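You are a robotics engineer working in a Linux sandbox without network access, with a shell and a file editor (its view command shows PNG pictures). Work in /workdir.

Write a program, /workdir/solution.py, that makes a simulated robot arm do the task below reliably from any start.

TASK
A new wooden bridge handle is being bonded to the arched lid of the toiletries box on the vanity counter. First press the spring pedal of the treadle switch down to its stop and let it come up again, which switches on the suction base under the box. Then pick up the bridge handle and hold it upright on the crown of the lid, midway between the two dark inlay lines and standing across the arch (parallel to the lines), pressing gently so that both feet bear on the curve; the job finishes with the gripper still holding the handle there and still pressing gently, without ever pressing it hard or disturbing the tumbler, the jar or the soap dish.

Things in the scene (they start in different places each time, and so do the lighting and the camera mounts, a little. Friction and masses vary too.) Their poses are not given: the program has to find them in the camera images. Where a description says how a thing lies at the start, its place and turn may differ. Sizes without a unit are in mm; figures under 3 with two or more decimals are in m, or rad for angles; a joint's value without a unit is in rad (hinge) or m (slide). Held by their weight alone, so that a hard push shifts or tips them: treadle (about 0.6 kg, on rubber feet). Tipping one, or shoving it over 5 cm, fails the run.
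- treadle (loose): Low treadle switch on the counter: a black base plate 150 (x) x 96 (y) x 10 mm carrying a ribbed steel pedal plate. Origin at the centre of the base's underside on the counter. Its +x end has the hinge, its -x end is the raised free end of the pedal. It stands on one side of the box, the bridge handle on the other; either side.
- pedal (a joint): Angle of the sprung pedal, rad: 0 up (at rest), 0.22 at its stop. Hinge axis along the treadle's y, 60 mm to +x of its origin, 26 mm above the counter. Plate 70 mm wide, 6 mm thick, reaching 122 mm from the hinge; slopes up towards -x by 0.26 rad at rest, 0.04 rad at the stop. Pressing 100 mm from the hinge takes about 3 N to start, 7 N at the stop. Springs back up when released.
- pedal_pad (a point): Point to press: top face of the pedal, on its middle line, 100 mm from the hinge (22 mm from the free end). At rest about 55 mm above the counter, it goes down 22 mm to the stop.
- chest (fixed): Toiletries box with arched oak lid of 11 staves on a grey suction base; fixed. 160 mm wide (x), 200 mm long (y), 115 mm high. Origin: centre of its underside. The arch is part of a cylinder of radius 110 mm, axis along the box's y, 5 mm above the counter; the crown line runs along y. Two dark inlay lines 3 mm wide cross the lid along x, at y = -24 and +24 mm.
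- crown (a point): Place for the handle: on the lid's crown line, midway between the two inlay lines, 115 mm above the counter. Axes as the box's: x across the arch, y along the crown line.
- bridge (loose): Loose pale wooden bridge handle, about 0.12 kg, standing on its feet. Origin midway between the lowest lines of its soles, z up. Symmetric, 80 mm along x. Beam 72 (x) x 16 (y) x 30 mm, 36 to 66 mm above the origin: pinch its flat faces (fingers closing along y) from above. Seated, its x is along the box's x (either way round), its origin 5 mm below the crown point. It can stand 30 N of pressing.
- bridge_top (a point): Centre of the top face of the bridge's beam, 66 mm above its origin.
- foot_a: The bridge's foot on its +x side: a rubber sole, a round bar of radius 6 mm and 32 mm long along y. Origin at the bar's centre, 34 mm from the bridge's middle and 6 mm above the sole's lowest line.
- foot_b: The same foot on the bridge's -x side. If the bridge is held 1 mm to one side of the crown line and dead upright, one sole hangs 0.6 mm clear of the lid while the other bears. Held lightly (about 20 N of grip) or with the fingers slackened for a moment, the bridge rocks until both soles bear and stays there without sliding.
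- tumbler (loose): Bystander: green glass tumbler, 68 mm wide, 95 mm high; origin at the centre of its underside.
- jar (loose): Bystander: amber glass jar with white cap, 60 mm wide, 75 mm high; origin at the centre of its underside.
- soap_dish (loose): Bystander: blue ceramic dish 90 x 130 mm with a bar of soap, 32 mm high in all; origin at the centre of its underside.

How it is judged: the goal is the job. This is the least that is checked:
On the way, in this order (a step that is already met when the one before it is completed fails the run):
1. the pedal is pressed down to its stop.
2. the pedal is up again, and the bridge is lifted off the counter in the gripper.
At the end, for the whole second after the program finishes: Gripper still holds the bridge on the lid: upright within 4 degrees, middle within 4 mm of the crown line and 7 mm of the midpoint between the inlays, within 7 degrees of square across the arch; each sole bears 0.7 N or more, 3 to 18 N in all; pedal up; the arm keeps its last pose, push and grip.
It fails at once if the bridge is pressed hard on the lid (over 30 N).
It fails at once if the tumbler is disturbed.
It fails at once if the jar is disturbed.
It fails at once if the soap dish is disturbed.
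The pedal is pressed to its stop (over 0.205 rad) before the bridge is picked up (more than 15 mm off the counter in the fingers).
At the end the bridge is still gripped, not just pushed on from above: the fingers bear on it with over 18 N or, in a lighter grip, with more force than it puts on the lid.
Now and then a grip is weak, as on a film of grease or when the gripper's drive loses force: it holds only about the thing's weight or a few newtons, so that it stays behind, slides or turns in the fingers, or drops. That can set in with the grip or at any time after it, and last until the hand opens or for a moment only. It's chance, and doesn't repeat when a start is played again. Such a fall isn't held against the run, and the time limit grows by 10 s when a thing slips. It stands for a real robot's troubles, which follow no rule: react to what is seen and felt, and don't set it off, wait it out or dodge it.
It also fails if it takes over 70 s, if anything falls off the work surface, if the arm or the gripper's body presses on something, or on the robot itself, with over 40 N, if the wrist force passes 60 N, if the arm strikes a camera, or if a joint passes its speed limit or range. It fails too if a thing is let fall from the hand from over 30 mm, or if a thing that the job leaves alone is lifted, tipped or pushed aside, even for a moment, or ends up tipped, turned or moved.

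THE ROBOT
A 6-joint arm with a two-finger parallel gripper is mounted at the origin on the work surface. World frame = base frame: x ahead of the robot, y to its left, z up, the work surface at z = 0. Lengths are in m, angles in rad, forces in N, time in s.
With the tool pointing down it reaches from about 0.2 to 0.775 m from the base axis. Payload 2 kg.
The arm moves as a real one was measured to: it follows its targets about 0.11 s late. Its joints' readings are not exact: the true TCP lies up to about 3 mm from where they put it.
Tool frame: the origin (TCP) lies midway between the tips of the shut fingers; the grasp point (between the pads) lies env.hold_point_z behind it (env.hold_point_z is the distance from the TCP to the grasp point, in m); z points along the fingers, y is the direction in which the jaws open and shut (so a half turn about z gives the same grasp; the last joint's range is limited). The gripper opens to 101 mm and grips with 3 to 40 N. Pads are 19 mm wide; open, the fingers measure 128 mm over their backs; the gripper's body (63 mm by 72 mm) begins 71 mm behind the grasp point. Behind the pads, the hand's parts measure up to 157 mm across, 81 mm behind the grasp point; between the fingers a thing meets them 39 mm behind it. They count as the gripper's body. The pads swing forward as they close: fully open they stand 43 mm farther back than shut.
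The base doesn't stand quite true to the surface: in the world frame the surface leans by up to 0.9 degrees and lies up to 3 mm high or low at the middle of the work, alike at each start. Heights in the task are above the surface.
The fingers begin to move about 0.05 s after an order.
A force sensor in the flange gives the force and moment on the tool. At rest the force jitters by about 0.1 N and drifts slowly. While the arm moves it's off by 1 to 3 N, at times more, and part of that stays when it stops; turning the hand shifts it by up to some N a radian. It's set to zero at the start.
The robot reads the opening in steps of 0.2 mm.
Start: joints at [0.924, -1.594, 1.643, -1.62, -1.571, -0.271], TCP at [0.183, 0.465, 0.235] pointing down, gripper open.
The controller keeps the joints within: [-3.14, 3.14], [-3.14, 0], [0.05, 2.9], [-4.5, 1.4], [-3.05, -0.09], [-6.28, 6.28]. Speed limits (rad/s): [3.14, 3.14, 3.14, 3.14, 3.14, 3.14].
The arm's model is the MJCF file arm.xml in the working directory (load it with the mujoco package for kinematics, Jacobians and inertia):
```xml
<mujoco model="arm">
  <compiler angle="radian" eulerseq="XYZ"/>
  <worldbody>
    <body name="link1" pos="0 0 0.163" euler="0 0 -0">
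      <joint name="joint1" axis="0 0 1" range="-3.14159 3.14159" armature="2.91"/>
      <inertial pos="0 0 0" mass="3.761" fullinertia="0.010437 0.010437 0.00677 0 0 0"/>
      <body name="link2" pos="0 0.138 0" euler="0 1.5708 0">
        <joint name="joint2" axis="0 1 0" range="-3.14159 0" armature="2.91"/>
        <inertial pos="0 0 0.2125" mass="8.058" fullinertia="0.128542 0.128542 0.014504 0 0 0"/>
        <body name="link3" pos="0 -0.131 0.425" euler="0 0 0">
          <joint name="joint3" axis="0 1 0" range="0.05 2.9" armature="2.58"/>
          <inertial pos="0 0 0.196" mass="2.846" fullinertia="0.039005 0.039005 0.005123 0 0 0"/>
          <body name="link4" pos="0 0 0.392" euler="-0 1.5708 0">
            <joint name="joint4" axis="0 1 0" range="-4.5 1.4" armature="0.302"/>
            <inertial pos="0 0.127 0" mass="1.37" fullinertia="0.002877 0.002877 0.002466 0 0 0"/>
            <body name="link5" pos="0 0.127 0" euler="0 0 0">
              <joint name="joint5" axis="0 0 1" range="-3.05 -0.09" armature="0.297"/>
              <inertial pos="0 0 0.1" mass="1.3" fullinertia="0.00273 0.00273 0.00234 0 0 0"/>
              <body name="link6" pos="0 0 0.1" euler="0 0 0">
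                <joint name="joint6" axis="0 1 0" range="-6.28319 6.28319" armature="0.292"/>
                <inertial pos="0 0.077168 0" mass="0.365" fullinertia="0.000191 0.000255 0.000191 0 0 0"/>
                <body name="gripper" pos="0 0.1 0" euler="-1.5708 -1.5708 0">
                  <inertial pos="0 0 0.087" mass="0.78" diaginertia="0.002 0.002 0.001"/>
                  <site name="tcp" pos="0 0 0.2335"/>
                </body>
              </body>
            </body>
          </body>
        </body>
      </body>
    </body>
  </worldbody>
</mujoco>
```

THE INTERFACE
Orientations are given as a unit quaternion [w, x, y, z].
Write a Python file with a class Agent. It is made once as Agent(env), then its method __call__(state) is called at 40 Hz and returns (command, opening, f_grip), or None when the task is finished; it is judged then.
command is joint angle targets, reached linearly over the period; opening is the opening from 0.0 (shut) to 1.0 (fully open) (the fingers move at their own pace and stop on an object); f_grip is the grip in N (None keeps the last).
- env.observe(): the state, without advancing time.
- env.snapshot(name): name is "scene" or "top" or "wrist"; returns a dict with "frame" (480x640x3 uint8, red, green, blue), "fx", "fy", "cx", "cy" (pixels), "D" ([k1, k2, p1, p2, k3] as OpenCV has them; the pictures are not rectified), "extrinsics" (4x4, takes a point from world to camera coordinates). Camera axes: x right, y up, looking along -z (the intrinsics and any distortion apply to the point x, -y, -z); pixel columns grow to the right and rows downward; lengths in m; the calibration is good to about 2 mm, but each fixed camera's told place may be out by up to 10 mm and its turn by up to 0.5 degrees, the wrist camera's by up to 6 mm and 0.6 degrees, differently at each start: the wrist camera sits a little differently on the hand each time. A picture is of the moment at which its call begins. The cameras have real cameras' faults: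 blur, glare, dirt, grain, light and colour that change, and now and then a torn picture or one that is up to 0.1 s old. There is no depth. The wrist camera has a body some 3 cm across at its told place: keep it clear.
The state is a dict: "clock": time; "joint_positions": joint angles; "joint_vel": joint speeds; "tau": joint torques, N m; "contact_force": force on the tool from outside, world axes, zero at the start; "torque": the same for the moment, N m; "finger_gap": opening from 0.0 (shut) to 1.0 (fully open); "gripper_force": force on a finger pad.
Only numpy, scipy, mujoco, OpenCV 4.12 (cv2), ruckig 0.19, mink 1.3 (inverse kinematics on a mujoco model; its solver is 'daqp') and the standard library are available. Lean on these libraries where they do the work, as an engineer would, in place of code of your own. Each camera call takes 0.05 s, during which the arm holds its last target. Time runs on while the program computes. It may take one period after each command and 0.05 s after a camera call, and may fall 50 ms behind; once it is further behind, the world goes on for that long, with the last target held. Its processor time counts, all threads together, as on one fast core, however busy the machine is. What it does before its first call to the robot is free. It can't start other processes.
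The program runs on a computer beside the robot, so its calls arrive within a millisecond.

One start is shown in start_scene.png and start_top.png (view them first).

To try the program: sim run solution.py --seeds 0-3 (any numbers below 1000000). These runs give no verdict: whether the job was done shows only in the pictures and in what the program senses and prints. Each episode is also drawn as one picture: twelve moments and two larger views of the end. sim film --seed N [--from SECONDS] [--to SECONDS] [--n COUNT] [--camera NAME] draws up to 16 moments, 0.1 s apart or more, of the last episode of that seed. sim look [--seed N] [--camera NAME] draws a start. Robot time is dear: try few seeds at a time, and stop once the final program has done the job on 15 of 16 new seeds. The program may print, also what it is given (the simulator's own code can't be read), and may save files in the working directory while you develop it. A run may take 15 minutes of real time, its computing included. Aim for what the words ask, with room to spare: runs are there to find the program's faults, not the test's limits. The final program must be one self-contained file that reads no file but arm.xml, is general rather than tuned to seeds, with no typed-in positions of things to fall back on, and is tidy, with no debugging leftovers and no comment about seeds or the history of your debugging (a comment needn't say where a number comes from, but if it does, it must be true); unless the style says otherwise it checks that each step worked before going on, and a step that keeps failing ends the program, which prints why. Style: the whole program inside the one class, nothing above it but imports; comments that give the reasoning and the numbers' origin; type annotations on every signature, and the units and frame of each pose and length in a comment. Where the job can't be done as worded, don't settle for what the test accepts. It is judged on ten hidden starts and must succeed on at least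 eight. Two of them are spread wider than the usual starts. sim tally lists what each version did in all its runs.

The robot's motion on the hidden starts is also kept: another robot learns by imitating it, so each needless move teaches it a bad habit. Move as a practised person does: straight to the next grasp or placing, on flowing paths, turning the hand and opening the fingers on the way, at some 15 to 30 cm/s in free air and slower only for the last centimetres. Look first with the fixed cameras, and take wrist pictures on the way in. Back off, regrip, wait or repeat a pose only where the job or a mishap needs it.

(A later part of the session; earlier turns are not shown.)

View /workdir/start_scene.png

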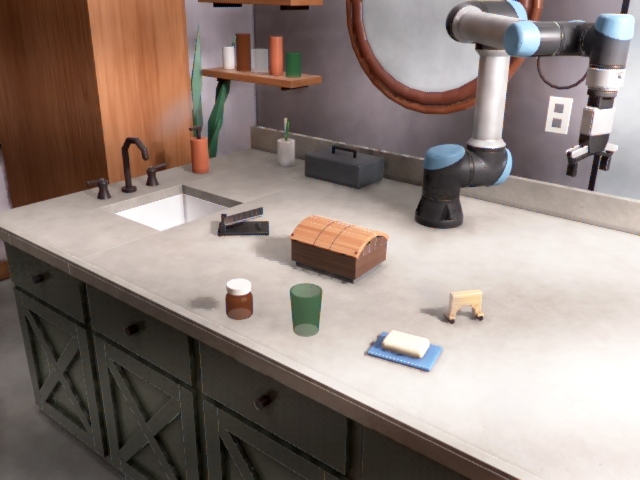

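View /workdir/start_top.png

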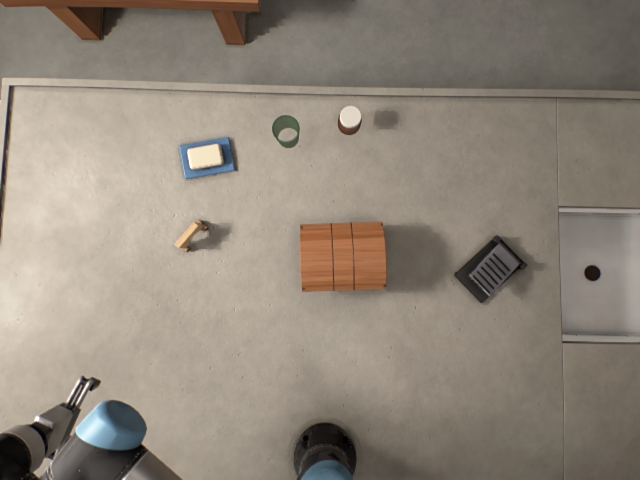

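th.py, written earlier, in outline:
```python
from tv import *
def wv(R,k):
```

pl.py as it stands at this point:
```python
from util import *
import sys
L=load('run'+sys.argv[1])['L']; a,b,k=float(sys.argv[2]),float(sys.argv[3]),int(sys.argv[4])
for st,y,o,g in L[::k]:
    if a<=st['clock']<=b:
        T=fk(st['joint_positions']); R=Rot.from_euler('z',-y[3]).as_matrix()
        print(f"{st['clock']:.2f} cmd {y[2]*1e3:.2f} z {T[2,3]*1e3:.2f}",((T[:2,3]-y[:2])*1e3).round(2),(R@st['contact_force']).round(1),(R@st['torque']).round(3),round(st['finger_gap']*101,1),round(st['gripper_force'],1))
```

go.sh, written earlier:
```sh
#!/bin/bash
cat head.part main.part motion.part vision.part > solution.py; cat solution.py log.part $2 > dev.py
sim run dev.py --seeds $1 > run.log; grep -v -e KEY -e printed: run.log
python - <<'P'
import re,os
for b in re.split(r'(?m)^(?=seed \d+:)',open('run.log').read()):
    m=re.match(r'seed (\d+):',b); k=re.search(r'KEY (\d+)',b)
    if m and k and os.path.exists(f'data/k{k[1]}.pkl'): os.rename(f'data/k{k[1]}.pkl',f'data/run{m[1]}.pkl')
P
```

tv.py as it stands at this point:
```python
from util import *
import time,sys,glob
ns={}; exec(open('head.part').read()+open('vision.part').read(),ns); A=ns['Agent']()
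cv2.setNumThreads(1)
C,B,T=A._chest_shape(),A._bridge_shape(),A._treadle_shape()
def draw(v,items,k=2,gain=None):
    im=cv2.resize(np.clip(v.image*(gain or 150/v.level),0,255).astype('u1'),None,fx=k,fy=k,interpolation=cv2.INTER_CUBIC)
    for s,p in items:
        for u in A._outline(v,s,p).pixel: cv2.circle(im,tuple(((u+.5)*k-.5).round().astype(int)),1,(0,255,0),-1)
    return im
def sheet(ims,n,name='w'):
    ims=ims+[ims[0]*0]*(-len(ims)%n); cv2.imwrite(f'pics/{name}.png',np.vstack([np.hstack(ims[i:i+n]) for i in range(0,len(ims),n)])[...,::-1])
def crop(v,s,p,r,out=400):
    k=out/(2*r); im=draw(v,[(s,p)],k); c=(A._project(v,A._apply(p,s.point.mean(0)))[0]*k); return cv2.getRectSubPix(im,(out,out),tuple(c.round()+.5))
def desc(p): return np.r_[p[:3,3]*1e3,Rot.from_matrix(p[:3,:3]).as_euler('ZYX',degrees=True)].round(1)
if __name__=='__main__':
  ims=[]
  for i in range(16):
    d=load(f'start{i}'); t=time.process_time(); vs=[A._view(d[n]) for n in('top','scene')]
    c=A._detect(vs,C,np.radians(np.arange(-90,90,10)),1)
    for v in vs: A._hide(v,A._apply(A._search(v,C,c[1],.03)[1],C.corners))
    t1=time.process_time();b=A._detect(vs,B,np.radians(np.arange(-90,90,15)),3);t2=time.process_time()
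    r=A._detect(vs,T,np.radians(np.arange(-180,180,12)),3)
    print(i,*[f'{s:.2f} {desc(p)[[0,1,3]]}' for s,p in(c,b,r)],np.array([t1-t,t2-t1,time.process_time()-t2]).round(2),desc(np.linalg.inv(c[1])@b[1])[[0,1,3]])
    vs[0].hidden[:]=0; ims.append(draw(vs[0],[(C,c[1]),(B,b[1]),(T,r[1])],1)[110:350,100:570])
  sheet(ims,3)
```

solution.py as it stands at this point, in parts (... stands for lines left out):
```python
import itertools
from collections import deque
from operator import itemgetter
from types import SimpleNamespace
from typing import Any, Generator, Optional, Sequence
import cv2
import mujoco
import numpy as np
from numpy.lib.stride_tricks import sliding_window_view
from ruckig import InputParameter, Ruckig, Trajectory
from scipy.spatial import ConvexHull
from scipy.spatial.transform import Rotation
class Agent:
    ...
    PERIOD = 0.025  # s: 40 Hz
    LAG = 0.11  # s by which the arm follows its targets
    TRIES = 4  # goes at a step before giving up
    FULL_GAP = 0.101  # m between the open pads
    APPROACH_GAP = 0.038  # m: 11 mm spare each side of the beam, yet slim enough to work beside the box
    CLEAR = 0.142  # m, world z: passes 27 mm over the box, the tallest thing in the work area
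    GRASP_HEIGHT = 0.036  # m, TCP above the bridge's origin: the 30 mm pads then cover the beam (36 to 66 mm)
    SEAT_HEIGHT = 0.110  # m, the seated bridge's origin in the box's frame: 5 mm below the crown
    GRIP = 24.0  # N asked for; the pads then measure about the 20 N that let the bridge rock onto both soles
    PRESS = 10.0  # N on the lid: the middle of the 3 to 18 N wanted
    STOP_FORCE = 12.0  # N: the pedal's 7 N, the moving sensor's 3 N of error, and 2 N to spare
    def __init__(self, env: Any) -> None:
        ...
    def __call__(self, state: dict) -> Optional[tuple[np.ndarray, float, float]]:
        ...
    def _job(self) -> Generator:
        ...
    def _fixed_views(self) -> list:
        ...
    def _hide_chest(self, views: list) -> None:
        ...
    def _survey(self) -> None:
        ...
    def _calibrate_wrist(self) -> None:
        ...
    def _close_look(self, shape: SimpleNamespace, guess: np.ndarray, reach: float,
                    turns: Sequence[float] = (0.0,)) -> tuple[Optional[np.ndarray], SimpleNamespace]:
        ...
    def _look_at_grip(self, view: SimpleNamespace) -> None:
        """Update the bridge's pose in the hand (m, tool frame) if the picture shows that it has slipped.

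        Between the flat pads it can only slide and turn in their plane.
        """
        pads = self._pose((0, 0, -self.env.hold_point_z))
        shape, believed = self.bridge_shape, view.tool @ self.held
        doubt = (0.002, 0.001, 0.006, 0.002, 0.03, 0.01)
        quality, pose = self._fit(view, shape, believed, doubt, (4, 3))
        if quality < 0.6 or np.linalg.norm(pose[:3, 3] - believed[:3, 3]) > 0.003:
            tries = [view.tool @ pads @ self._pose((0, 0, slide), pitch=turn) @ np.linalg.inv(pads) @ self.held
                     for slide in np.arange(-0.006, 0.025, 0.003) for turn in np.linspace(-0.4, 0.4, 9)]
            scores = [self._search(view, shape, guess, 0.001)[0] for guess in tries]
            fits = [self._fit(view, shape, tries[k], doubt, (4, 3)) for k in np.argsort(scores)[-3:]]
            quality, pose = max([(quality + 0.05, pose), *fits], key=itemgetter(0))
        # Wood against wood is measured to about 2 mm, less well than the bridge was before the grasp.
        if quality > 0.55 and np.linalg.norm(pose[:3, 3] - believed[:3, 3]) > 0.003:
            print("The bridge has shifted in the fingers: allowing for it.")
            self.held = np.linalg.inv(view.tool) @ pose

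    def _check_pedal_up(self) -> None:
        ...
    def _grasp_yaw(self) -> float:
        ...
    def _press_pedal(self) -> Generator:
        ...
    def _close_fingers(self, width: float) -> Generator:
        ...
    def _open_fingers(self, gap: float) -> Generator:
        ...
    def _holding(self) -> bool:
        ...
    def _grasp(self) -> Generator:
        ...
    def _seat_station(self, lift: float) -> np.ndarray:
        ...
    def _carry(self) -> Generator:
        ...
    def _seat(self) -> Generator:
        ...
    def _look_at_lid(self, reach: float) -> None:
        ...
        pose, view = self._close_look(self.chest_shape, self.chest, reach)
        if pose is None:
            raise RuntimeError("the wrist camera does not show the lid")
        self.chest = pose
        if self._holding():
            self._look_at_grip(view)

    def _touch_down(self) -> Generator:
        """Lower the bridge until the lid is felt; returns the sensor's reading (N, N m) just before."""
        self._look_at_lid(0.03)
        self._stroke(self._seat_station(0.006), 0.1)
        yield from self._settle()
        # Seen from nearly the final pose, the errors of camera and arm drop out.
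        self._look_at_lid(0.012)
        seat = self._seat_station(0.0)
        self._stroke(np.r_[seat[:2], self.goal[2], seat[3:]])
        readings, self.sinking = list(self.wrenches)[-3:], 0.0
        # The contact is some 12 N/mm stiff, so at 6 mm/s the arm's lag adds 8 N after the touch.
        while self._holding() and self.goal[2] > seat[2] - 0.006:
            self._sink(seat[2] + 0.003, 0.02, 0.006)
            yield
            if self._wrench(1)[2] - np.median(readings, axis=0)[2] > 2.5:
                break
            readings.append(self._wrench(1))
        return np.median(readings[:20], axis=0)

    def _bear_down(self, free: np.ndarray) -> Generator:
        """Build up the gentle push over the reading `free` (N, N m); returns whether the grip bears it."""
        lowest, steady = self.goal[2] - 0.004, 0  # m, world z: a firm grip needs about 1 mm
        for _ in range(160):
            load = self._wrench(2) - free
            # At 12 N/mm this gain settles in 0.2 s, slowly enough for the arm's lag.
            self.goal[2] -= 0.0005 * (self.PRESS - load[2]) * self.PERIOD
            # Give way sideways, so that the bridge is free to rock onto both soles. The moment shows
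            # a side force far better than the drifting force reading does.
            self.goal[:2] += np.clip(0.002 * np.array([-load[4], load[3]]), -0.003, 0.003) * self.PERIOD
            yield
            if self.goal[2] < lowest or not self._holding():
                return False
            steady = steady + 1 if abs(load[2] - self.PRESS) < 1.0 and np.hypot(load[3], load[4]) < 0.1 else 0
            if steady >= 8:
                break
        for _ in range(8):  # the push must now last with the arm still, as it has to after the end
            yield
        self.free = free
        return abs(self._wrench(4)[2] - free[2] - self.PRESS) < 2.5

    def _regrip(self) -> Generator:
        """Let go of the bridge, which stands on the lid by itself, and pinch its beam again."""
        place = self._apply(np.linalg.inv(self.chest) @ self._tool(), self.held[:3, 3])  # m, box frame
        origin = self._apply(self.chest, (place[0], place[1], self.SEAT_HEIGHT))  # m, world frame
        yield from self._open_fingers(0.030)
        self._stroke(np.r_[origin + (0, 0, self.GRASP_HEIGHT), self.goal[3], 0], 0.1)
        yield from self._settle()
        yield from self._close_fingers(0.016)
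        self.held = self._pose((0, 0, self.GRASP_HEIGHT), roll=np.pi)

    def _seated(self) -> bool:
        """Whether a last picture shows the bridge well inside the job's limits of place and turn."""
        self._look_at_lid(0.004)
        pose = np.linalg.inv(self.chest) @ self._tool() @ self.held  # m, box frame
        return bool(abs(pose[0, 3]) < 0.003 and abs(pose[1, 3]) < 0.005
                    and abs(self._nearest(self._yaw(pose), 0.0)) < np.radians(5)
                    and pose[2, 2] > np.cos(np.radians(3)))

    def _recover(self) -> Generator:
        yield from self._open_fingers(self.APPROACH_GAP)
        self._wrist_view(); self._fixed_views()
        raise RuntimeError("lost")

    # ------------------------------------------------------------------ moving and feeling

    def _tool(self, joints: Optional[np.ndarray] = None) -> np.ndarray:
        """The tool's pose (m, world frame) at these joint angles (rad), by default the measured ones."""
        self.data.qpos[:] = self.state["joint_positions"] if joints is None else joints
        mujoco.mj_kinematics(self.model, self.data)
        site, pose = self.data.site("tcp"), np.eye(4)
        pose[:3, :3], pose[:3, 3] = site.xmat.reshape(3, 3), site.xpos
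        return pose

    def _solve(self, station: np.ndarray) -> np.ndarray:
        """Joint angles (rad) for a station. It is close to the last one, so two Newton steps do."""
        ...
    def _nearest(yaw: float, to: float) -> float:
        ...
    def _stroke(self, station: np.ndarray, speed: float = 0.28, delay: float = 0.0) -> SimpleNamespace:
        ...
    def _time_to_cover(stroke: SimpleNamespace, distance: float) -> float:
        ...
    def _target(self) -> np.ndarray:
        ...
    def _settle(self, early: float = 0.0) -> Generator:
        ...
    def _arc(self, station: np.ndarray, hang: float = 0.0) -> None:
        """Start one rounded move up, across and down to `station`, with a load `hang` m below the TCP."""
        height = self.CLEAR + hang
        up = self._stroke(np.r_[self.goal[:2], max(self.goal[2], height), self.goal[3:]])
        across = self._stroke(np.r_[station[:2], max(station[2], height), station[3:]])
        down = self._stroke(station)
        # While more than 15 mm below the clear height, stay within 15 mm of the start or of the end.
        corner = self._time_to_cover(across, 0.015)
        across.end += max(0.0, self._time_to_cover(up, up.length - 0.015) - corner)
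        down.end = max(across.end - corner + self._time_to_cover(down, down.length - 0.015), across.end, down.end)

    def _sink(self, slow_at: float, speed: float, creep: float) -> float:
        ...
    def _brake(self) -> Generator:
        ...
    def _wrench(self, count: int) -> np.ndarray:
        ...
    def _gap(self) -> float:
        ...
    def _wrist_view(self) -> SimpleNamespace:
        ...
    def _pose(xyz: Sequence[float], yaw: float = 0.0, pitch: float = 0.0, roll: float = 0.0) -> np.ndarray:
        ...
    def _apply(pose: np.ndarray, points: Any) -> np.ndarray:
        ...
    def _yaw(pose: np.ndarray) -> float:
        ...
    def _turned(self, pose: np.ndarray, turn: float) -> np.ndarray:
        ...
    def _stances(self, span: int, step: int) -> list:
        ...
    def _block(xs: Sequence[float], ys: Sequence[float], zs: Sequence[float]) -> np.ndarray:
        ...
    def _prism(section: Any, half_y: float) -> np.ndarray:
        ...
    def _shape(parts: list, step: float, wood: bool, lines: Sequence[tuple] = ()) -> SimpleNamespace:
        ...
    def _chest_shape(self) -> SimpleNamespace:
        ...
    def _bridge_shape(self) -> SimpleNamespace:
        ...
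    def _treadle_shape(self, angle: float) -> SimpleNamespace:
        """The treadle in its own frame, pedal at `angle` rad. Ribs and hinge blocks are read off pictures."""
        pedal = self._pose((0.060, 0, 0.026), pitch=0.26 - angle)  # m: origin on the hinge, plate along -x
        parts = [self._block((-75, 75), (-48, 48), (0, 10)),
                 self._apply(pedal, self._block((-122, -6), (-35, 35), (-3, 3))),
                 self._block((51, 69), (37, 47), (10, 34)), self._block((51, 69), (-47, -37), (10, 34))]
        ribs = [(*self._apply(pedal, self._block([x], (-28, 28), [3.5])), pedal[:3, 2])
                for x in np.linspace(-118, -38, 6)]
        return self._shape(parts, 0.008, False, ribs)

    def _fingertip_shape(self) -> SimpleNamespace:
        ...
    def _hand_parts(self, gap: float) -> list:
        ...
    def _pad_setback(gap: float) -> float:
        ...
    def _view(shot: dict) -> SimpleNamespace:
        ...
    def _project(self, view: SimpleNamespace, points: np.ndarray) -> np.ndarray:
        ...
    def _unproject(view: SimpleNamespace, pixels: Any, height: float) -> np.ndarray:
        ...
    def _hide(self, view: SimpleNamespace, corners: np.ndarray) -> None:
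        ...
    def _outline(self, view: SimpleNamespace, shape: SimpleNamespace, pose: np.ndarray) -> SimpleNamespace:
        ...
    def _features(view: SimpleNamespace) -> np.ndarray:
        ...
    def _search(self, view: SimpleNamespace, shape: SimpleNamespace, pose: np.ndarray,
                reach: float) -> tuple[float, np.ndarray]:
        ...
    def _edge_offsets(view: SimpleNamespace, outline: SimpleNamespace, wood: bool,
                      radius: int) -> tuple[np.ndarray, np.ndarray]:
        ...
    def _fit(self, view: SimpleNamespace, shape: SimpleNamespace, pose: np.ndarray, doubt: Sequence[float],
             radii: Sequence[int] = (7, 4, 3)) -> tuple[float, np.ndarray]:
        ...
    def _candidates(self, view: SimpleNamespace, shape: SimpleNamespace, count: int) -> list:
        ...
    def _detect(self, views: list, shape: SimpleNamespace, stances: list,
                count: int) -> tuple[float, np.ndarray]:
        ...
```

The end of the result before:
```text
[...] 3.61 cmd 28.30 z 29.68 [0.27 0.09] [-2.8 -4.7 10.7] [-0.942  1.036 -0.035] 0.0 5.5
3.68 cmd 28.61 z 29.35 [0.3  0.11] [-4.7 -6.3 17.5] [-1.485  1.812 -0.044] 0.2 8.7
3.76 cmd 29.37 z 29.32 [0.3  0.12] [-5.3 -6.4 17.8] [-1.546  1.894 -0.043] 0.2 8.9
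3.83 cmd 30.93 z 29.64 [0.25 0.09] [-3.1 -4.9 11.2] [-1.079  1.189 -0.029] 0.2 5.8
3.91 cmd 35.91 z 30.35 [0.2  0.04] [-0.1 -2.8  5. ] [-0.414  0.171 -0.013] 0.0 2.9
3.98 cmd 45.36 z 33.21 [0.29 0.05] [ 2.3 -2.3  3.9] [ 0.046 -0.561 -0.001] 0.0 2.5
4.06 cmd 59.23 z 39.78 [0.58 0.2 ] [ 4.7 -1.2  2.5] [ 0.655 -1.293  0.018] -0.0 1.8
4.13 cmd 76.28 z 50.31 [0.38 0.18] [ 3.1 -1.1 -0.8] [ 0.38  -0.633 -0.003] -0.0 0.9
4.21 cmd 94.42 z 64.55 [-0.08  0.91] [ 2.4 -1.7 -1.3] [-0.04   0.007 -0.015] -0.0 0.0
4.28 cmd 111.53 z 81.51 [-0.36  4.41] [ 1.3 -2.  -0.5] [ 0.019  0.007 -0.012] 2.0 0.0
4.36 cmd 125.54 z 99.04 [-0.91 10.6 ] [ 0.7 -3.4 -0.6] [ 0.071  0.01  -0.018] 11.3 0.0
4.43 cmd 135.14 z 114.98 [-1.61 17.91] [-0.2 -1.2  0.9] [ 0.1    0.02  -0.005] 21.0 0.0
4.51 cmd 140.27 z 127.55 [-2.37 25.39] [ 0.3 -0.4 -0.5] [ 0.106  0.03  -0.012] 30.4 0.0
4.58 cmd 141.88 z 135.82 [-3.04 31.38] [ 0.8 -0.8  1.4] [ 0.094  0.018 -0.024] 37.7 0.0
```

```bash
cd /workdir; sed -i 's/A._treadle_shape()/A._treadle_shape(0)/' tv.py; cat > tt.py <<'E'
from th import *
V=[]
for n in range(5):
    R=load(f'run{n}'); v=wv(R,3); L=[s for s,*_ in R['L'] if s['finger_gap']<.02 and s['gripper_force']>4]
    z=fk(L[0]['joint_positions'])[2,3]-.033; V.append((v,R['treadle'],z))
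def mk(p):
    pd=A._pose((.06,0,.026),pitch=.26)
    parts=[A._block((-p[7],p[7]),(-p[8],p[8]),(p[0],10)),A._apply(pd,A._block((-122,-p[1]),(-p[9],p[9]),(-3,3)))]+[A._block((60-p[2],60+p[2]),(k*37,k*p[3]),(10,p[4])) for k in(-1,1)]
    ribs=[(*A._apply(pd,A._block([x],(-28,28),[3.5])),pd[:3,2]) for x in np.linspace(-p[5],-p[6],6)]
    return A._shape(parts,.004,False,ribs)
def cost(p,pr=False):
    b=mk(p);c=0
    for v,p0,z in V:
        q,ps=A._fit(v,b,p0,(.01,.01,.02,.005,.005,.1),(4,3,3)); off,_=A._edge_offsets(v,A._outline(v,b,ps),False,3); c+=np.mean(np.log1p((off/.7)**2))+.01*((ps[2,3]-z)*1e3)**2
        if pr: print(round(q,2),desc(ps),round(z*1e3,1))
    return c
p=np.array([0,6,9,47,34,118,38,75,48,35.]); c=cost(p,True)
for st in(2,1,1,.5,.5):
    for i in range(10):
        for s in(-st,st):
            q=p.copy();q[i]+=s;k=cost(q)
            if k<c:p,c=q,k;break
    print(p,c)
cost(p,True)
E
OMP_NUM_THREADS=1 python tt.py
sed -i 's/    def _seated(s):/    def _job(s):\n        s.notes=[]; yield from Base._job(s)/' wig.part; ./go.sh 2-3 wig.part | cut -c1-150
```

```text
0.78 [561.1 328.6  -2.8 -28.3  -0.3   0.3] -3.3
0.68 [521.5 428.1  -3.9 -12.8   0.    0. ] -3.9
0.71 [558.3 333.3  -5.6 -22.6   0.1   0.4] -3.4
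0.64 [371.8 370.2  -8.6  30.8   0.1  -0. ] -3.2
0.68 [467.2 428.9  -5.6   9.5   0.2  -0. ] -3.7
[ -2.   4.   7.  47.  36. 118.  38.  73.  48.  35.] 4.346992374566918
[ -3.   4.   7.  46.  36. 117.  38.  73.  48.  34.] 4.096618661008586
[ -2.   4.   6.  46.  36. 118.  38.  73.  47.  34.] 3.935352235148485
[ -2.5   4.5   6.   45.5  36.  117.5  38.   73.   47.   34. ] 3.620563559505619
[ -3.    4.5   6.5  45.5  36.  117.5  38.   73.   47.   34. ] 3.563598394518479
0.77 [560.6 329.4  -2.7 -28.5   0.1   0.2] -3.3
0.82 [520.9 429.   -5.2 -12.7   0.1   0. ] -3.9
0.82 [559.2 334.3  -2.  -22.6  -0.    0.2] -3.4
0.75 [374.2 369.2  -2.5  30.8   0.1  -0. ] -3.2
0.78 [468.2 427.8  -3.7   9.3  -0.2   0. ] -3.7
seed 2: ran (24.37 s, 0.57 s of it while the program computed)
  peaks (forces smoothed over 0.04 s; joint_speed as a share of its limit): {'wrist_N': 16.12, 'joint_speed': 0.33}
    BEAR 15.2 True F [-0.8  0.7  9.9] M [0.05 0.07 0.01] cop 21.6 moved [-0.6  0.2 -0.8] pos [ -0.    0.1 110.5] grip 22.2
    Done: the bridge is held on the crown, pressing gently.
    grip 24 [-0.8   0.63 10.  ] [0.052 0.066 0.009] tau_pad -0.178 22.2
    0.01 [-0.1  0.   0. ] [-0.81  0.72 10.57] [ 0.049 -0.056  0.015] tau_pad -0.304 22.3
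    0.025 [-0.3  0.1  0.1] [-0.47  0.57 10.94] [ 0.04  -0.024  0.031] tau_pad -0.169 22.3
    0.04 [-0.4  0.1  0.2] [-0.78 -0.05 11.1 ] [0.022 0.005 0.029] tau_pad -0.232 22.3
    0.02 [-0.2  0.2  0. ] [-1.29  0.41  7.88] [0.043 0.288 0.015] tau_pad -0.105 22.0
    0 [-0.3  0.2 -0.1] [0.32 0.08 9.59] [-0.018  0.205  0.003] tau_pad 0.302 22.1
    -0.02 [-0.1  0.2 -0.1] [ 0.77  0.34 10.61] [-0.046  0.088  0.008] tau_pad 0.323 22.2
    -0.04 [ 0.1  0.1 -0. ] [ 0.61  0.3  10.36] [-0.029  0.069  0.006] tau_pad 0.256 22.2
    0 [-0.4  0.1 -0.2] [-0.56  0.09  9.53] [-0.033 -0.161 -0.001] tau_pad -0.333 22.3
    grip 8 [0.12 0.41 7.63] [ 0.019 -0.114  0.001] tau_pad -0.076 7.5
    0.01 [-0.7  0.1 -0.4] [-0.97  0.2   9.24] [-0.034  0.238  0.003] tau_pad -0.058 7.7
    0.025 [-1.   0.1 -0.6] [-1.06  0.15  9.41] [-0.017  0.27  -0.002] tau_pad -0.054 7.7
    0.04 [-1.3  0.1 -0.7] [-0.98  0.27  9.68] [-0.019  0.257  0.   ] tau_pad -0.041 7.7
    0.02 [-1.   0.2 -0.8] [0.92 0.49 8.22] [ 0.067 -0.269 -0.008] tau_pad 0.012 7.6
    0 [-0.6  0.2 -1. ] [1.3  0.2  8.37] [ 0.019 -0.319 -0.006] tau_pad 0.076 7.6
    -0.02 [-0.2  0.2 -1.2] [1.77 0.05 8.19] [ 0.02  -0.318  0.003] tau_pad 0.221 7.6
    -0.04 [ 0.2  0.2 -1.3] [ 1.42 -0.37  7.91] [ 0.016 -0.312  0.001] tau_pad 0.121 7.6
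    0 [-0.4  0.1 -1.5] [-1.6  -0.04  9.25] [-0.042  0.39   0.001] tau_pad -0.099 7.7
seed 3: ran (22.61 s, 0.48 s of it while the program computed)
  peaks (forces smoothed over 0.04 s; joint_speed as a share of its limit): {'wrist_N': 19.33, 'joint_speed': 0.29}
    BEAR 13.5 True F [ 0.6  0.1 10. ] M [ 0.05  0.   -0.  ] cop -22.2 moved [-0.6  0.2 -0.1] pos [  0.    0.1 109.2] grip 22.3
    Done: the bridge is held on the crown, pressing gently.
    grip 24 [0.55 0.11 9.98] [0.046 0.003 0.001] tau_pad 0.17 22.3
    0.01 [-0.1  0.1 -0. ] [-0.29  0.44 10.  ] [ 0.079 -0.026  0.013] tau_pad -0.115 22.2
    0.025 [-0.2  0.2  0. ] [-0.93  0.73 11.83] [ 0.2   -0.106  0.024] tau_pad -0.391 22.5
    0.04 [-0.2  0.2  0.1] [-0.93  0.14 12.12] [ 0.089 -0.114  0.029] tau_pad -0.397 22.6
    0.02 [0.  0.1 0.1] [-1.45 -0.77  7.97] [-0.191  0.407  0.004] tau_pad -0.036 22.1
    0 [-0.   0.1  0. ] [ 0.7  -0.46 10.17] [-0.006  0.154 -0.003] tau_pad 0.368 22.3
    -0.02 [0.1 0.1 0.1] [ 0.14 -0.55 11.42] [-0.097  0.285  0.008] tau_pad 0.327 22.5
    -0.04 [0.1 0.  0.3] [ 0.12 -0.15 11.25] [-0.083  0.236  0.009] tau_pad 0.272 22.5
    0 [-0.4  0.   0.1] [-0.25  0.57  8.65] [ 0.228 -0.062  0.025] tau_pad -0.138 22.4
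    grip 8 [-1.6   0.09  7.35] [0.009 0.455 0.008] tau_pad -0.033 7.0
    0.01 [-1.   0.1 -0.2] [-1.06  0.13  8.81] [0.079 0.305 0.005] tau_pad -0.019 7.2
    0.025 [-1.3  0.1 -0.4] [-0.72 -0.12  9.55] [ 0.079  0.349 -0.003] tau_pad 0.131 7.3
    0.04 [-1.6  0.2 -0.6] [-0.74  0.06 10.16] [ 0.073  0.326 -0.003] tau_pad 0.101 7.4
    0.02 [-1.3  0.1 -0.7] [ 1.55 -0.6   8.44] [-0.081 -0.297 -0.008] tau_pad 0.176 7.2
    0 [-0.9  0.1 -0.8] [ 1.83 -0.14  8.36] [-0.066 -0.323 -0.005] tau_pad 0.235 7.2
    -0.02 [-0.5  0.1 -0.9] [ 1.11 -0.12  8.17] [-0.064 -0.303 -0.009] tau_pad 0.035 7.2
    -0.04 [-0.1  0.1 -1.1] [ 1.15 -0.35  8.38] [-0.063 -0.318 -0.01 ] tau_pad 0.034 7.2
    0 [-0.8  0.1 -1.3] [-1.07  0.2   8.72] [0.058 0.353 0.005] tau_pad 0.027 7.3
seed 2 drawn, picture: /workdir/pics/film_27_2.png
seed 3 drawn, picture: /workdir/pics/film_27_3.png
2 run
```

```bash
cd /workdir; cat > ed.py <<'E'
def rep(f,a,b):
    s=open(f).read(); assert s.count(a)==1,(s.count(a),a); open(f,'w').write(s.replace(a,b))
def between(f,a,z,b):
    s=open(f).read(); i=s.index(a); j=s.index(z,i) if z else len(s); open(f,'w').write(s[:i]+b+s[j:])
M,V,O='main.part','vision.part','motion.part'
E
python - <<'E'
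from ed import *
between(V,"        parts = [self._block((-75, 75)","        ribs =",'''        # Their rounded edges make base and plate look 1 to 2 mm smaller than their stated sizes.
        parts = [self._block((-73, 73), (-47, 47), (-2, 10)),
                 self._apply(pedal, self._block((-122, -4.5), (-34, 34), (-3, 3)))]
        parts += [self._block((53.5, 66.5), (side * 37, side * 45.5), (10, 36)) for side in (-1, 1)]
''')
rep(V,"(-118, -38, 6)","(-117.5, -38, 6)")
between(M,"    GRIP = ","    PRESS =",'''    GRIP = 30.0  # N: the pads then measure 26 N, well over the 18 N that count as gripping
    SLACK_GRIP = 8.0  # N: the beam then turns in the pads at about 0.08 N m, or 2.5 N on one sole
''')
between(M,"    def _touch_down(","    def _regrip(",'''    def _touch_down(self) -> Generator:
        """Lower the bridge until the lid is felt; returns the sensor's reading (N, N m) just before."""
        self._look_at_lid(0.03)
        if self._holding():
            self._stroke(self._seat_station(0.006), 0.1)
            yield from self._settle()
            self._look_at_lid(0.012)  # seen from nearly the final pose, the errors of camera and arm drop out
        seat = self._seat_station(0.0)
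        self._stroke(np.r_[seat[:2], self.goal[2], seat[3:]])
        readings, self.sinking = list(self.wrenches)[-4:], 0.0
        # The contact is some 15 N/mm stiff, so at 6 mm/s the arm's lag adds 10 N after the touch.
        while self._holding() and self.goal[2] > seat[2] - 0.008:
            self._sink(seat[2] + 0.002, 0.010, 0.006)
            yield
            if self._wrench(1)[2] - np.median(readings, axis=0)[2] > 2.5:
                break
            readings.append(self._wrench(1))
        return np.median(readings[-14:], axis=0)

    def _push(self, force: float, free: np.ndarray) -> np.ndarray:
        """One period of steering the push to `force` N over the reading `free`; returns the load (N, N m)."""
        load = self._wrench(1) - free
        # At 15 N/mm this gain settles in about 0.2 s, slowly enough for the arm's lag.
        self.goal[2] -= 0.0004 * (force - load[2]) * self.PERIOD
        # Give way sideways, since a side force would shift the load onto one sole. With its lever
        # of 0.3 m, the moment shows such a force far better than the drifting force reading does.
        self.goal[:2] += np.clip(0.0014 * np.array([-load[4], load[3]]), -0.003, 0.003) * self.PERIOD
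        return load

    def _bear_down(self, free: np.ndarray) -> Generator:
        """Build up the gentle push over the reading `free` (N, N m); returns whether the grip bears it."""
        self.grip = self.SLACK_GRIP
        for _ in range(22):  # half a second of slack fingers rocks the bridge onto both soles
            self._push(6.5, free)
            yield
        self.grip = self.GRIP
        lowest, steady = self.goal[2] - 0.0025, 0  # m, world z: a firm grip needs under 1 mm more
        for _ in range(100):
            load = self._push(self.PRESS, free)
            yield
            if self.goal[2] < lowest or not self._holding():
                return False
            steady = steady + 1 if abs(load[2] - self.PRESS) < 1.0 and np.hypot(load[3], load[4]) < 0.2 else 0
            if steady >= 6:
                break
        for _ in range(8):  # the push must now last with the arm still, as it has to after the end
            yield
        return abs(self._wrench(4)[2] - free[2] - self.PRESS) < 2.5 and self.state["gripper_force"] > 18

''')
between(M,"    def _recover(",None,'''    def _recover(self) -> Generator:
        """Find the bridge (m, world frame) again after it has stayed behind or dropped."""
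        yield from self._open_fingers(self.APPROACH_GAP)
        pose, _ = self._close_look(self.bridge_shape, self.bridge, 0.03, np.linspace(-0.24, 0.24, 5))
        if pose is not None:
            self.bridge = pose
            return
        for _ in range(30): yield
        self._wrist_view(); self._fixed_views()
        raise RuntimeError("lost")

''')
s=open(M).read().replace("believed[:3, 3]) > 0.003","believed[:3, 3]) > 0.0045"); open(M,'w').write(s)
rep(O,"        height = self.CLEAR + hang\n","        height = self.CLEAR + hang if np.linalg.norm(station[:2] - self.goal[:2]) > 0.015 else station[2]\n")
rep('log.part',"'cop',round(-(M[1]+.355*F[0])/F[2]*1e3,1)","'cop',round(-(M[1]+.368*F[0])/F[2]*1e3,1)")
E
./go.sh 4-13 | grep -v drawn; python pl.py 4 12.5 16 2
```

```text
seed 4: ran (16.09 s, 0.29 s of it while the program computed)
  peaks (forces smoothed over 0.04 s; joint_speed as a share of its limit): {'wrist_N': 19.45, 'joint_speed': 0.2}
    BEAR 14.7 True F [0.2 0.2 9.6] M [-0.01  0.12 -0.  ] cop -18.8 moved [-0.5  0.1 -0.6] pos [  0.1   0.  108.9] grip 28.9
    Done: the bridge is held on the crown, pressing gently.
    det 0.73 | det 0.79 | det 0.78 | 0.4 finge q1.00 [-1.2 -0.9 -2.8] z232.1 s0.89 | 2.1 tread q0.74 [ 0.7 -0.5 -3.3] z-3.3 s0.73 | 7.9 bridg q0.88 [ 0.6 -1.3 -1.4] z-1.4 s0.77 | 11.6 chest q0.97 [-1.8  1.1 -3.6] z-3.6 s0.74 | 11.6 bridg q0.75 [ 1.4  0.3 34.4] p-0.3 | 12.3 chest q0.98 [-0.1 -0.3  0.1] z-3.5 s0.76 | 12.3 bridg q0.86 [-1.   0.2 37.1] p-0.7 | 14.7 chest q0.98 [-0.3 -0.1 -0.2] z-3.7 s0.73 | 14.7 bridg q0.72 [-0.9 -0.  36.9] p-0.7
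seed 5: ran (25.26 s, 0.63 s of it while the program computed)
  peaks (forces smoothed over 0.04 s; joint_speed as a share of its limit): {'wrist_N': 16.47, 'joint_speed': 0.28}
    BEAR 18.5 True F [-0.2  0.1  9.7] M [0.03 0.11 0.01] cop -2.4 moved [-0.7  0.2 -0.5] pos [  0.1   0.  102.5] grip 27.8
    The bridge has shifted in the fingers: allowing for it.
    The bridge sits off its place: setting it down again.
    The grip is poor: taking hold afresh while the bridge stands on the lid.
    BEAR 23.9 True F [-0.7  0.7  9.7] M [ 0.02  0.12 -0.03] cop 15.5 moved [-0.3  0.1 -0.9] pos [  0.1   0.  109.9] grip 28.3
    Done: the bridge is held on the crown, pressing gently.
    det 0.72 | det 0.68 | det 0.65 | 0.6 finge q0.99 [-0.8 -1.2 -1.3] z233.7 s0.92 | 4.6 tread q0.68 [1.2 0.8 2.3] z2.3 s0.70 | 10.3 bridg q0.71 [-2.1  0.6 -6.6] z-6.6 s0.77 | 14.2 chest q0.92 [-0.8 -1.  -3.2] z-3.2 s0.75 | 14.2 bridg q0.73 [-0.2  0.6 35.9] p-0.3 | 14.9 chest q0.98 [ 0.1 -0.2  0.2] z-3.0 s0.76 | 14.9 bridg q0.68 [-0.   0.3 36.4] p-1.0 | 18.5 chest q0.96 [ 0.   1.2 -0.1] z-3.1 s0.78 | 18.5 bridg q0.52 [-0.6 -0.1 36.7] p-0.6 | 18.5 bridg q0.67 [-8.6 -0.1 44.9] p11.4 | 18.5 bridg q0.44 [-10.3  -0.4  41.7] p11.9 | 18.5 bridg q0.69 [-7.  -0.2 39. ] p11.5 | 19.0 chest q0.98 [ 0.3 -0.1  0.1] z-3.1 s0.79 | 19.0 bridg q0.65 [-6.4 -0.2 37.5] p11.2 | 19.8 chest q0.98 [ 0.3 -0.2  0.1] z-2.9 s0.72 | 19.8 bridg q0.57 [-6.  -0.4 37.2] p11.1 | 19.8 bridg q0.35 [ 8.5 -0.3 32.1] p-5.6 | 19.8 bridg q0.55 [-5.9 -0.3 36.7] p11.3 | 19.8 bridg q0.57 [-6.  -0.4 37.2] p11.1 | 23.9 chest q0.98 [-0.5  0.2 -0.2] z-3.1 s0.78 | 23.9 bridg q0.81 [ 1.   0.2 37.9] p-0.5
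seed 6: ran (17.04 s, 0.44 s of it while the program computed)
  peaks (forces smoothed over 0.04 s; joint_speed as a share of its limit): {'wrist_N': 16.69, 'joint_speed': 0.52}
    BEAR 15.7 True F [-0.1 -0.5  9.8] M [-0.01 -0.11  0.05] cop 16.6 moved [-0.4  0.1 -0.3] pos [  0.1   0.  108.7] grip 29.0
    Done: the bridge is held on the crown, pressing gently.
    det 0.67 | det 0.73 | det 0.68 | 0.5 finge q1.00 [2.  3.5 6.4] z241.4 s0.76 | 4.2 tread q0.74 [1.1 0.6 1.7] z1.7 s0.70 | 9.3 bridg q0.85 [ 0.6 -1.7 -6.7] z-6.7 s0.72 | 12.6 chest q0.90 [ 0.9 -0.2 -3.9] z-3.9 s0.66 | 12.6 bridg q0.67 [-0.4  0.4 35.7] p-0.4 | 13.3 chest q0.94 [ 0.4 -0.2  0.2] z-3.7 s0.71 | 13.3 bridg q0.67 [-0.2  0.  36.1] p-1.3 | 15.7 chest q0.93 [ 0.2 -0.2 -0.1] z-3.7 s0.71 | 15.7 bridg q0.74 [-0.2  0.1 36. ] p-1.1
seed 7: ran (15.63 s, 0.56 s of it while the program computed)
  peaks (forces smoothed over 0.04 s; joint_speed as a share of its limit): {'wrist_N': 19.46, 'joint_speed': 0.34}
    BEAR 14.3 True F [-0.2  0.   9.7] M [ 0.04  0.11 -0.01] cop -4.2 moved [-0.5  0.2 -0.3] pos [  0.1   0.  109.1] grip 28.5
    Done: the bridge is held on the crown, pressing gently.
    det 0.76 | det 0.76 | det 0.77 | 0.7 finge q0.99 [0.9 2.  3.2] z238.2 s0.91 | 2.8 tread q0.69 [ 0.5 -1.  -1.8] z-1.9 s0.75 | 8.0 bridg q0.81 [ 0.5  0.3 -1.9] z-1.9 s0.81 | 11.2 chest q0.98 [-0.2  0.8 -3.1] z-3.1 s0.76 | 11.2 bridg q0.86 [-0.4  0.1 35.7] p-0.1 | 11.9 chest q0.96 [-0.3 -0.1  0. ] z-3.0 s0.75 | 11.9 bridg q0.73 [-0.2  0.2 35.6] p-0.1 | 14.3 chest q0.96 [-0.2 -0.1  0. ] z-3.0 s0.74 | 14.3 bridg q0.73 [ 0.3  0.2 35. ] p-0.4
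seed 8: ran (18.22 s, 0.49 s of it while the program computed)
  peaks (forces smoothed over 0.04 s; joint_speed as a share of its limit): {'wrist_N': 17.84, 'joint_speed': 0.32}
    BEAR 16.9 True F [-0.1  0.4  9.7] M [ 0.11  0.06 -0.01] cop -3.7 moved [-0.6  0.2 -0.3] pos [  0.    0.1 109.3] grip 28.4
    Done: the bridge is held on the crown, pressing gently.
    det 0.82 | det 0.61 | det 0.67 | 0.6 finge q0.99 [1.3 1.7 3. ] z237.9 s0.90 | 4.6 tread q0.67 [-0.8  0.3  1.9] z1.9 s0.69 | 10.1 bridg q0.69 [-1.4  0.2 -5.8] z-5.8 s0.71 | 13.8 chest q0.98 [-1.  -0.5 -3.1] z-3.1 s0.78 | 13.8 bridg q0.82 [-0.6  0.1 36.3] p-0.7 | 14.4 chest q0.94 [-0.7 -0.2  0.2] z-3.0 s0.75 | 14.4 bridg q0.74 [-0.4  0.  36.2] p-0.7 | 16.9 chest q0.92 [-0.5  1.2 -0. ] z-3.0 s0.75 | 16.9 bridg q0.74 [-0.2  0.1 36. ] p-0.7
seed 9: ran (18.02 s, 0.53 s of it while the program computed)
  peaks (forces smoothed over 0.04 s; joint_speed as a share of its limit): {'wrist_N': 18.87, 'joint_speed': 0.38}
    BEAR 16.7 True F [0.  0.1 9.6] M [ 0.08  0.09 -0.01] cop -10.6 moved [-0.5  0.2 -0.4] pos [  0.1   0.  108.8] grip 29.0
    Done: the bridge is held on the crown, pressing gently.
    det 0.76 | det 0.60 | det 0.71 | 0.6 finge q0.98 [0.8 1.5 3.2] z238.2 s0.90 | 4.7 tread q0.71 [0.8 2.3 4.5] z4.5 s0.65 | 10.2 bridg q0.67 [-1.2  0.6 -5.6] z-5.6 s0.73 | 13.6 chest q0.86 [-1.2 -0.7 -2.8] z-2.8 s0.69 | 13.6 bridg q0.71 [-0.1  0.3 36.3] p-1.0 | 14.2 chest q0.95 [-0.8 -0.1  0.3] z-2.6 s0.75 | 14.2 bridg q0.76 [-0.1  0.5 36. ] p-0.7 | 16.7 chest q0.92 [-0.3 -0.   0.1] z-2.5 s0.75 | 16.7 bridg q0.88 [-0.4  0.3 36.4] p-0.8
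seed 10: ran (15.57 s, 0.5 s of it while the program computed)
  peaks (forces smoothed over 0.04 s; joint_speed as a share of its limit): {'wrist_N': 17.32, 'joint_speed': 0.33}
    BEAR 14.2 True F [-0.  -0.4  9.7] M [-0.06 -0.11  0.01] cop 12.6 moved [-0.4  0.3 -0.3] pos [  0.1   0.1 107.8] grip 29.0
    Done: the bridge is held on the crown, pressing gently.
    det 0.77 | det 0.72 | det 0.76 | 0.6 finge q1.00 [-0.4  0.6 -0.4] z234.6 s0.89 | 2.8 tread q0.78 [ 1.3 -1.1 -1.7] z-1.7 s0.71 | 7.8 bridg q0.83 [ 0.  -0.7 -2.6] z-2.6 s0.83 | 11.0 chest q0.91 [ 1.4 -0.9 -2.3] z-2.3 s0.74 | 11.0 bridg q0.82 [-0.1  0.  35.4] p-0.3 | 11.6 chest q0.96 [ 1.3 -0.8  0.1] z-2.2 s0.77 | 11.6 bridg q0.77 [-0.1  0.1 35.6] p-0.7 | 14.2 chest q0.91 [ 1.3 -0.6 -0. ] z-2.3 s0.76 | 14.2 bridg q0.70 [-0.1  0.1 35.6] p-0.4
seed 11: ran (18.12 s, 0.35 s of it while the program computed)
  peaks (forces smoothed over 0.04 s; joint_speed as a share of its limit): {'wrist_N': 17.01, 'joint_speed': 0.3}
    BEAR 16.8 True F [-0.4 -0.2  9.6] M [-0.07  0.08 -0.01] cop 7.5 moved [-0.3  0.  -0.7] pos [  0.3  -0.  110. ] grip 33.5
    Done: the bridge is held on the crown, pressing gently.
    det 0.72 | det 0.64 | det 0.67 | 0.5 finge q0.99 [1.1 0.8 0.3] z235.3 s0.90 | 4.5 tread q0.69 [-1.5  0.3  4.4] z4.4 s0.65 | 10.2 bridg q0.65 [-0.8 -0.1 -5.1] z-5.1 s0.82 | 13.8 chest q0.97 [-1.9  0.9 -3. ] z-3.0 s0.77 | 13.8 bridg q0.98 [-1.   0.2 36.6] p-0.1 | 14.4 chest q0.88 [ 0.6  1.1 -0.1] z-3.1 s0.76 | 14.4 bridg q0.86 [-0.5  0.1 36.1] p-0.2 | 16.8 chest q0.88 [-0.3  0.  -0. ] z-3.1 s0.75 | 16.8 bridg q0.86 [-0.5  0.1 36.1] p-0.3
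seed 12: ran (13.86 s, 0.36 s of it while the program computed)
  peaks (forces smoothed over 0.04 s; joint_speed as a share of its limit): {'wrist_N': 17.72, 'joint_speed': 0.57}
    BEAR 12.5 True F [-0.3  0.2  9.6] M [ 0.02  0.13 -0.01] cop -1.2 moved [-0.5  0.2 -0. ] pos [  0.1   0.  112.9] grip 28.1
    Done: the bridge is held on the crown, pressing gently.
    det 0.68 | det 0.51 | det 0.77 | 0.5 finge q0.99 [1.9 2.7 5.6] z240.6 s0.68 | 2.7 tread q0.72 [ 0.3 -1.6 -3.4] z-3.4 s0.73 | 7.2 bridg q0.80 [ 0.3  0.2 -2. ] z-2.0 s0.67 | 10.1 chest q0.93 [-0.8 -1.  -3.3] z-3.3 s0.70 | 10.1 bridg q0.73 [-0.2  0.5 39.8] p-1.1 | 10.8 chest q0.97 [-0.1 -0.3  0.1] z-3.2 s0.73 | 10.8 bridg q0.74 [-0.5  0.3 40.3] p-1.3 | 12.5 chest q0.97 [-0.1  0.1 -0.1] z-3.3 s0.73 | 12.5 bridg q0.83 [-0.6  0.3 40.3] p-1.3
seed 13: ran (14.37 s, 0.5 s of it while the program computed)
  peaks (forces smoothed over 0.04 s; joint_speed as a share of its limit): {'wrist_N': 21.59, 'joint_speed': 0.21}
    BEAR 13.0 True F [-0.8 -0.2  9.7] M [0.05 0.12 0.  ] cop 17.2 moved [-0.6  0.2 -0.6] pos [ -0.    0.  111.1] grip 28.7
    Done: the bridge is held on the crown, pressing gently.
    det 0.66 | det 0.64 | det 0.72 | 0.6 finge q0.99 [1.9 2.2 4.3] z239.3 s0.88 | 2.6 tread q0.69 [-0.3 -2.4 -0.6] z-0.6 s0.67 | 7.4 bridg q0.79 [ 2.1 -0.6 -0.4] z-0.4 s0.73 | 10.3 chest q0.89 [-0.8  0.5 -3. ] z-3.0 s0.72 | 10.3 bridg q0.67 [-1.5  0.4 38.1] p-0.7 | 10.9 chest q0.93 [-0.1 -0.2  0.2] z-2.8 s0.74 | 10.9 bridg q0.71 [-1.5  0.3 38.1] p-0.9 | 13.0 chest q0.88 [-0.1 -0.  -0. ] z-2.8 s0.74 | 13.0 bridg q0.72 [-1.5  0.3 38.1] p-0.8
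10 run
12.54 cmd 146.27 z 147.43 [-0.05  0.1 ] [-0.9  6.5 -0.8] [ 0.203  0.025 -0.076] 15.4 25.9
12.59 cmd 145.77 z 146.93 [-0.06  0.04] [-1.4  7.1 -0.7] [ 0.205  0.03  -0.077] 15.4 25.9
12.64 cmd 145.27 z 146.45 [-0.06  0.02] [-1.5  6.9 -0.5] [ 0.207  0.029 -0.068] 15.4 25.9
12.69 cmd 144.77 z 145.94 [-0.07  0.01] [-1.1  7.  -0.5] [ 0.195  0.038 -0.075] 15.4 25.9
12.74 cmd 144.38 z 145.44 [-0.07  0.02] [-1.5  6.6 -0.7] [ 0.198  0.028 -0.078] 15.4 25.9
12.79 cmd 144.08 z 144.96 [-0.07  0.02] [-0.9  6.7 -0.4] [ 0.198  0.033 -0.07 ] 15.4 25.9
12.84 cmd 143.78 z 144.52 [-0.08  0.  ] [-1.   6.6 -0.7] [ 0.201  0.02  -0.073] 15.4 25.9
12.89 cmd 143.48 z 144.17 [-0.07  0.02] [-1.2  6.9 -0.9] [ 0.21   0.02  -0.074] 15.4 25.9
12.94 cmd 143.18 z 143.85 [-0.07  0.01] [-1.4  6.3 -0.8] [ 0.202  0.033 -0.069] 15.4 25.9
12.99 cmd 142.88 z 143.55 [-0.07  0.01] [-1.   6.7 -0.6] [ 0.202  0.027 -0.064] 15.4 25.9
13.04 cmd 142.58 z 143.25 [-0.06  0.  ] [-1.   6.6 -0.6] [ 0.194  0.024 -0.073] 15.4 25.9
13.09 cmd 142.28 z 142.95 [-0.06  0.02] [-1.3  6.6 -0.7] [ 0.201  0.028 -0.07 ] 15.4 25.9
13.14 cmd 141.98 z 142.65 [-0.06  0.  ] [-1.3  6.9 -0.6] [ 0.199  0.041 -0.071] 15.4 25.9
13.19 cmd 141.68 z 142.34 [-0.06  0.02] [-1.5  6.7 -0.6] [ 0.211  0.04  -0.067] 15.4 25.9
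13.24 cmd 141.38 z 142.05 [-0.06  0.02] [-1.5  6.9 -0.5] [ 0.201  0.036 -0.071] 15.4 25.9
13.29 cmd 141.20 z 141.80 [-0.01 -0.01] [-1.5  7.   2.3] [ 0.14   0.153 -0.068] 15.4 26.3
13.34 cmd 141.14 z 141.63 [ 0.06 -0.02] [-1.8  6.7  3.8] [ 0.146  0.21  -0.072] 15.8 9.4
13.39 cmd 141.12 z 141.59 [ 0.13 -0.04] [-2.2  6.7  4.9] [ 0.084  0.424 -0.078] 15.8 9.5
13.44 cmd 141.11 z 141.58 [ 0.17 -0.06] [-2.2  6.6  5.6] [ 0.06   0.482 -0.081] 15.8 9.6
13.49 cmd 141.10 z 141.57 [ 0.2  -0.05] [-2.2  6.6  5.6] [ 0.061  0.467 -0.086] 15.8 9.6
13.54 cmd 141.09 z 141.58 [ 0.23 -0.06] [-2.   6.7  5.5] [ 0.08  0.42 -0.08] 15.8 9.6
13.59 cmd 141.09 z 141.57 [ 0.23 -0.06] [-2.1  6.8  5.6] [ 0.102  0.371 -0.082] 15.8 9.6
13.64 cmd 141.08 z 141.58 [ 0.25 -0.06] [-1.8  6.9  5.5] [ 0.122  0.318 -0.082] 15.8 9.6
13.69 cmd 141.07 z 141.57 [ 0.26 -0.06] [-1.5  6.9  5.4] [ 0.135  0.278 -0.07 ] 15.8 9.6
13.74 cmd 141.06 z 141.58 [ 0.27 -0.06] [-1.4  6.8  5.4] [ 0.152  0.23  -0.075] 15.8 9.6
13.79 cmd 141.05 z 141.57 [ 0.27 -0.07] [-1.3  6.8  5.3] [ 0.155  0.202 -0.071] 15.8 9.6
13.84 cmd 141.01 z 141.57 [ 0.28 -0.07] [-1.1  6.8  5.4] [ 0.166  0.18  -0.076] 15.8 9.6
13.89 cmd 140.94 z 141.67 [ 0.33 -0.07] [-1.6  6.9  6.6] [ 0.164  0.282 -0.076] 15.4 28.6
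13.94 cmd 140.90 z 141.67 [ 0.35 -0.08] [-1.7  6.6  7.1] [ 0.151  0.316 -0.081] 15.4 28.6
13.99 cmd 140.86 z 141.64 [ 0.36 -0.08] [-1.8  6.9  7.5] [ 0.144  0.33  -0.073] 15.4 28.7
14.04 cmd 140.83 z 141.64 [ 0.39 -0.08] [-1.8  7.1  8. ] [ 0.132  0.337 -0.075] 15.4 28.7
14.09 cmd 140.80 z 141.63 [ 0.41 -0.1 ] [-1.6  6.8  8.1] [ 0.132  0.345 -0.083] 15.4 28.7
14.14 cmd 140.78 z 141.62 [ 0.42 -0.08] [-1.7  6.9  8.4] [ 0.145  0.319 -0.083] 15.4 28.8
14.19 cmd 140.76 z 141.62 [ 0.44 -0.09] [-1.5  6.9  8.5] [ 0.154  0.313 -0.077] 15.4 28.8
14.24 cmd 140.74 z 141.61 [ 0.45 -0.1 ] [-1.6  6.7  8.5] [ 0.143  0.282 -0.073] 15.4 28.8
14.29 cmd 140.72 z 141.62 [ 0.46 -0.11] [-1.5  6.7  8.5] [ 0.158  0.269 -0.07 ] 15.4 28.8
14.34 cmd 140.71 z 141.61 [ 0.47 -0.11] [-1.4  6.8  8.6] [ 0.159  0.24  -0.073] 15.4 28.8
14.39 cmd 140.70 z 141.60 [ 0.48 -0.12] [-1.7  6.8  8.7] [ 0.173  0.23  -0.077] 15.4 28.9
14.44 cmd 140.69 z 141.60 [ 0.49 -0.11] [-1.2  6.9  8.9] [ 0.176  0.207 -0.07 ] 15.4 28.9
14.49 cmd 140.68 z 141.61 [ 0.5  -0.12] [-1.6  6.8  9. ] [ 0.17   0.19  -0.083] 15.4 28.9
14.54 cmd 140.68 z 141.61 [ 0.5  -0.12] [-1.4  6.9  9. ] [ 0.177  0.171 -0.076] 15.4 28.9
14.59 cmd 140.68 z 141.60 [ 0.5  -0.11] [-1.2  6.8  8.9] [ 0.191  0.152 -0.072] 15.4 28.9
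14.64 cmd 140.68 z 141.60 [ 0.5  -0.12] [-1.2  7.1  8.9] [ 0.189  0.151 -0.077] 15.4 28.9
14.69 cmd 140.68 z 141.61 [ 0.5  -0.12] [-1.1  6.9  8.9] [ 0.192  0.14  -0.077] 15.4 28.9
14.74 cmd 140.68 z 141.60 [ 0.5  -0.11] [-1.3  6.8  9. ] [ 0.184  0.148 -0.073] 15.4 28.9
```

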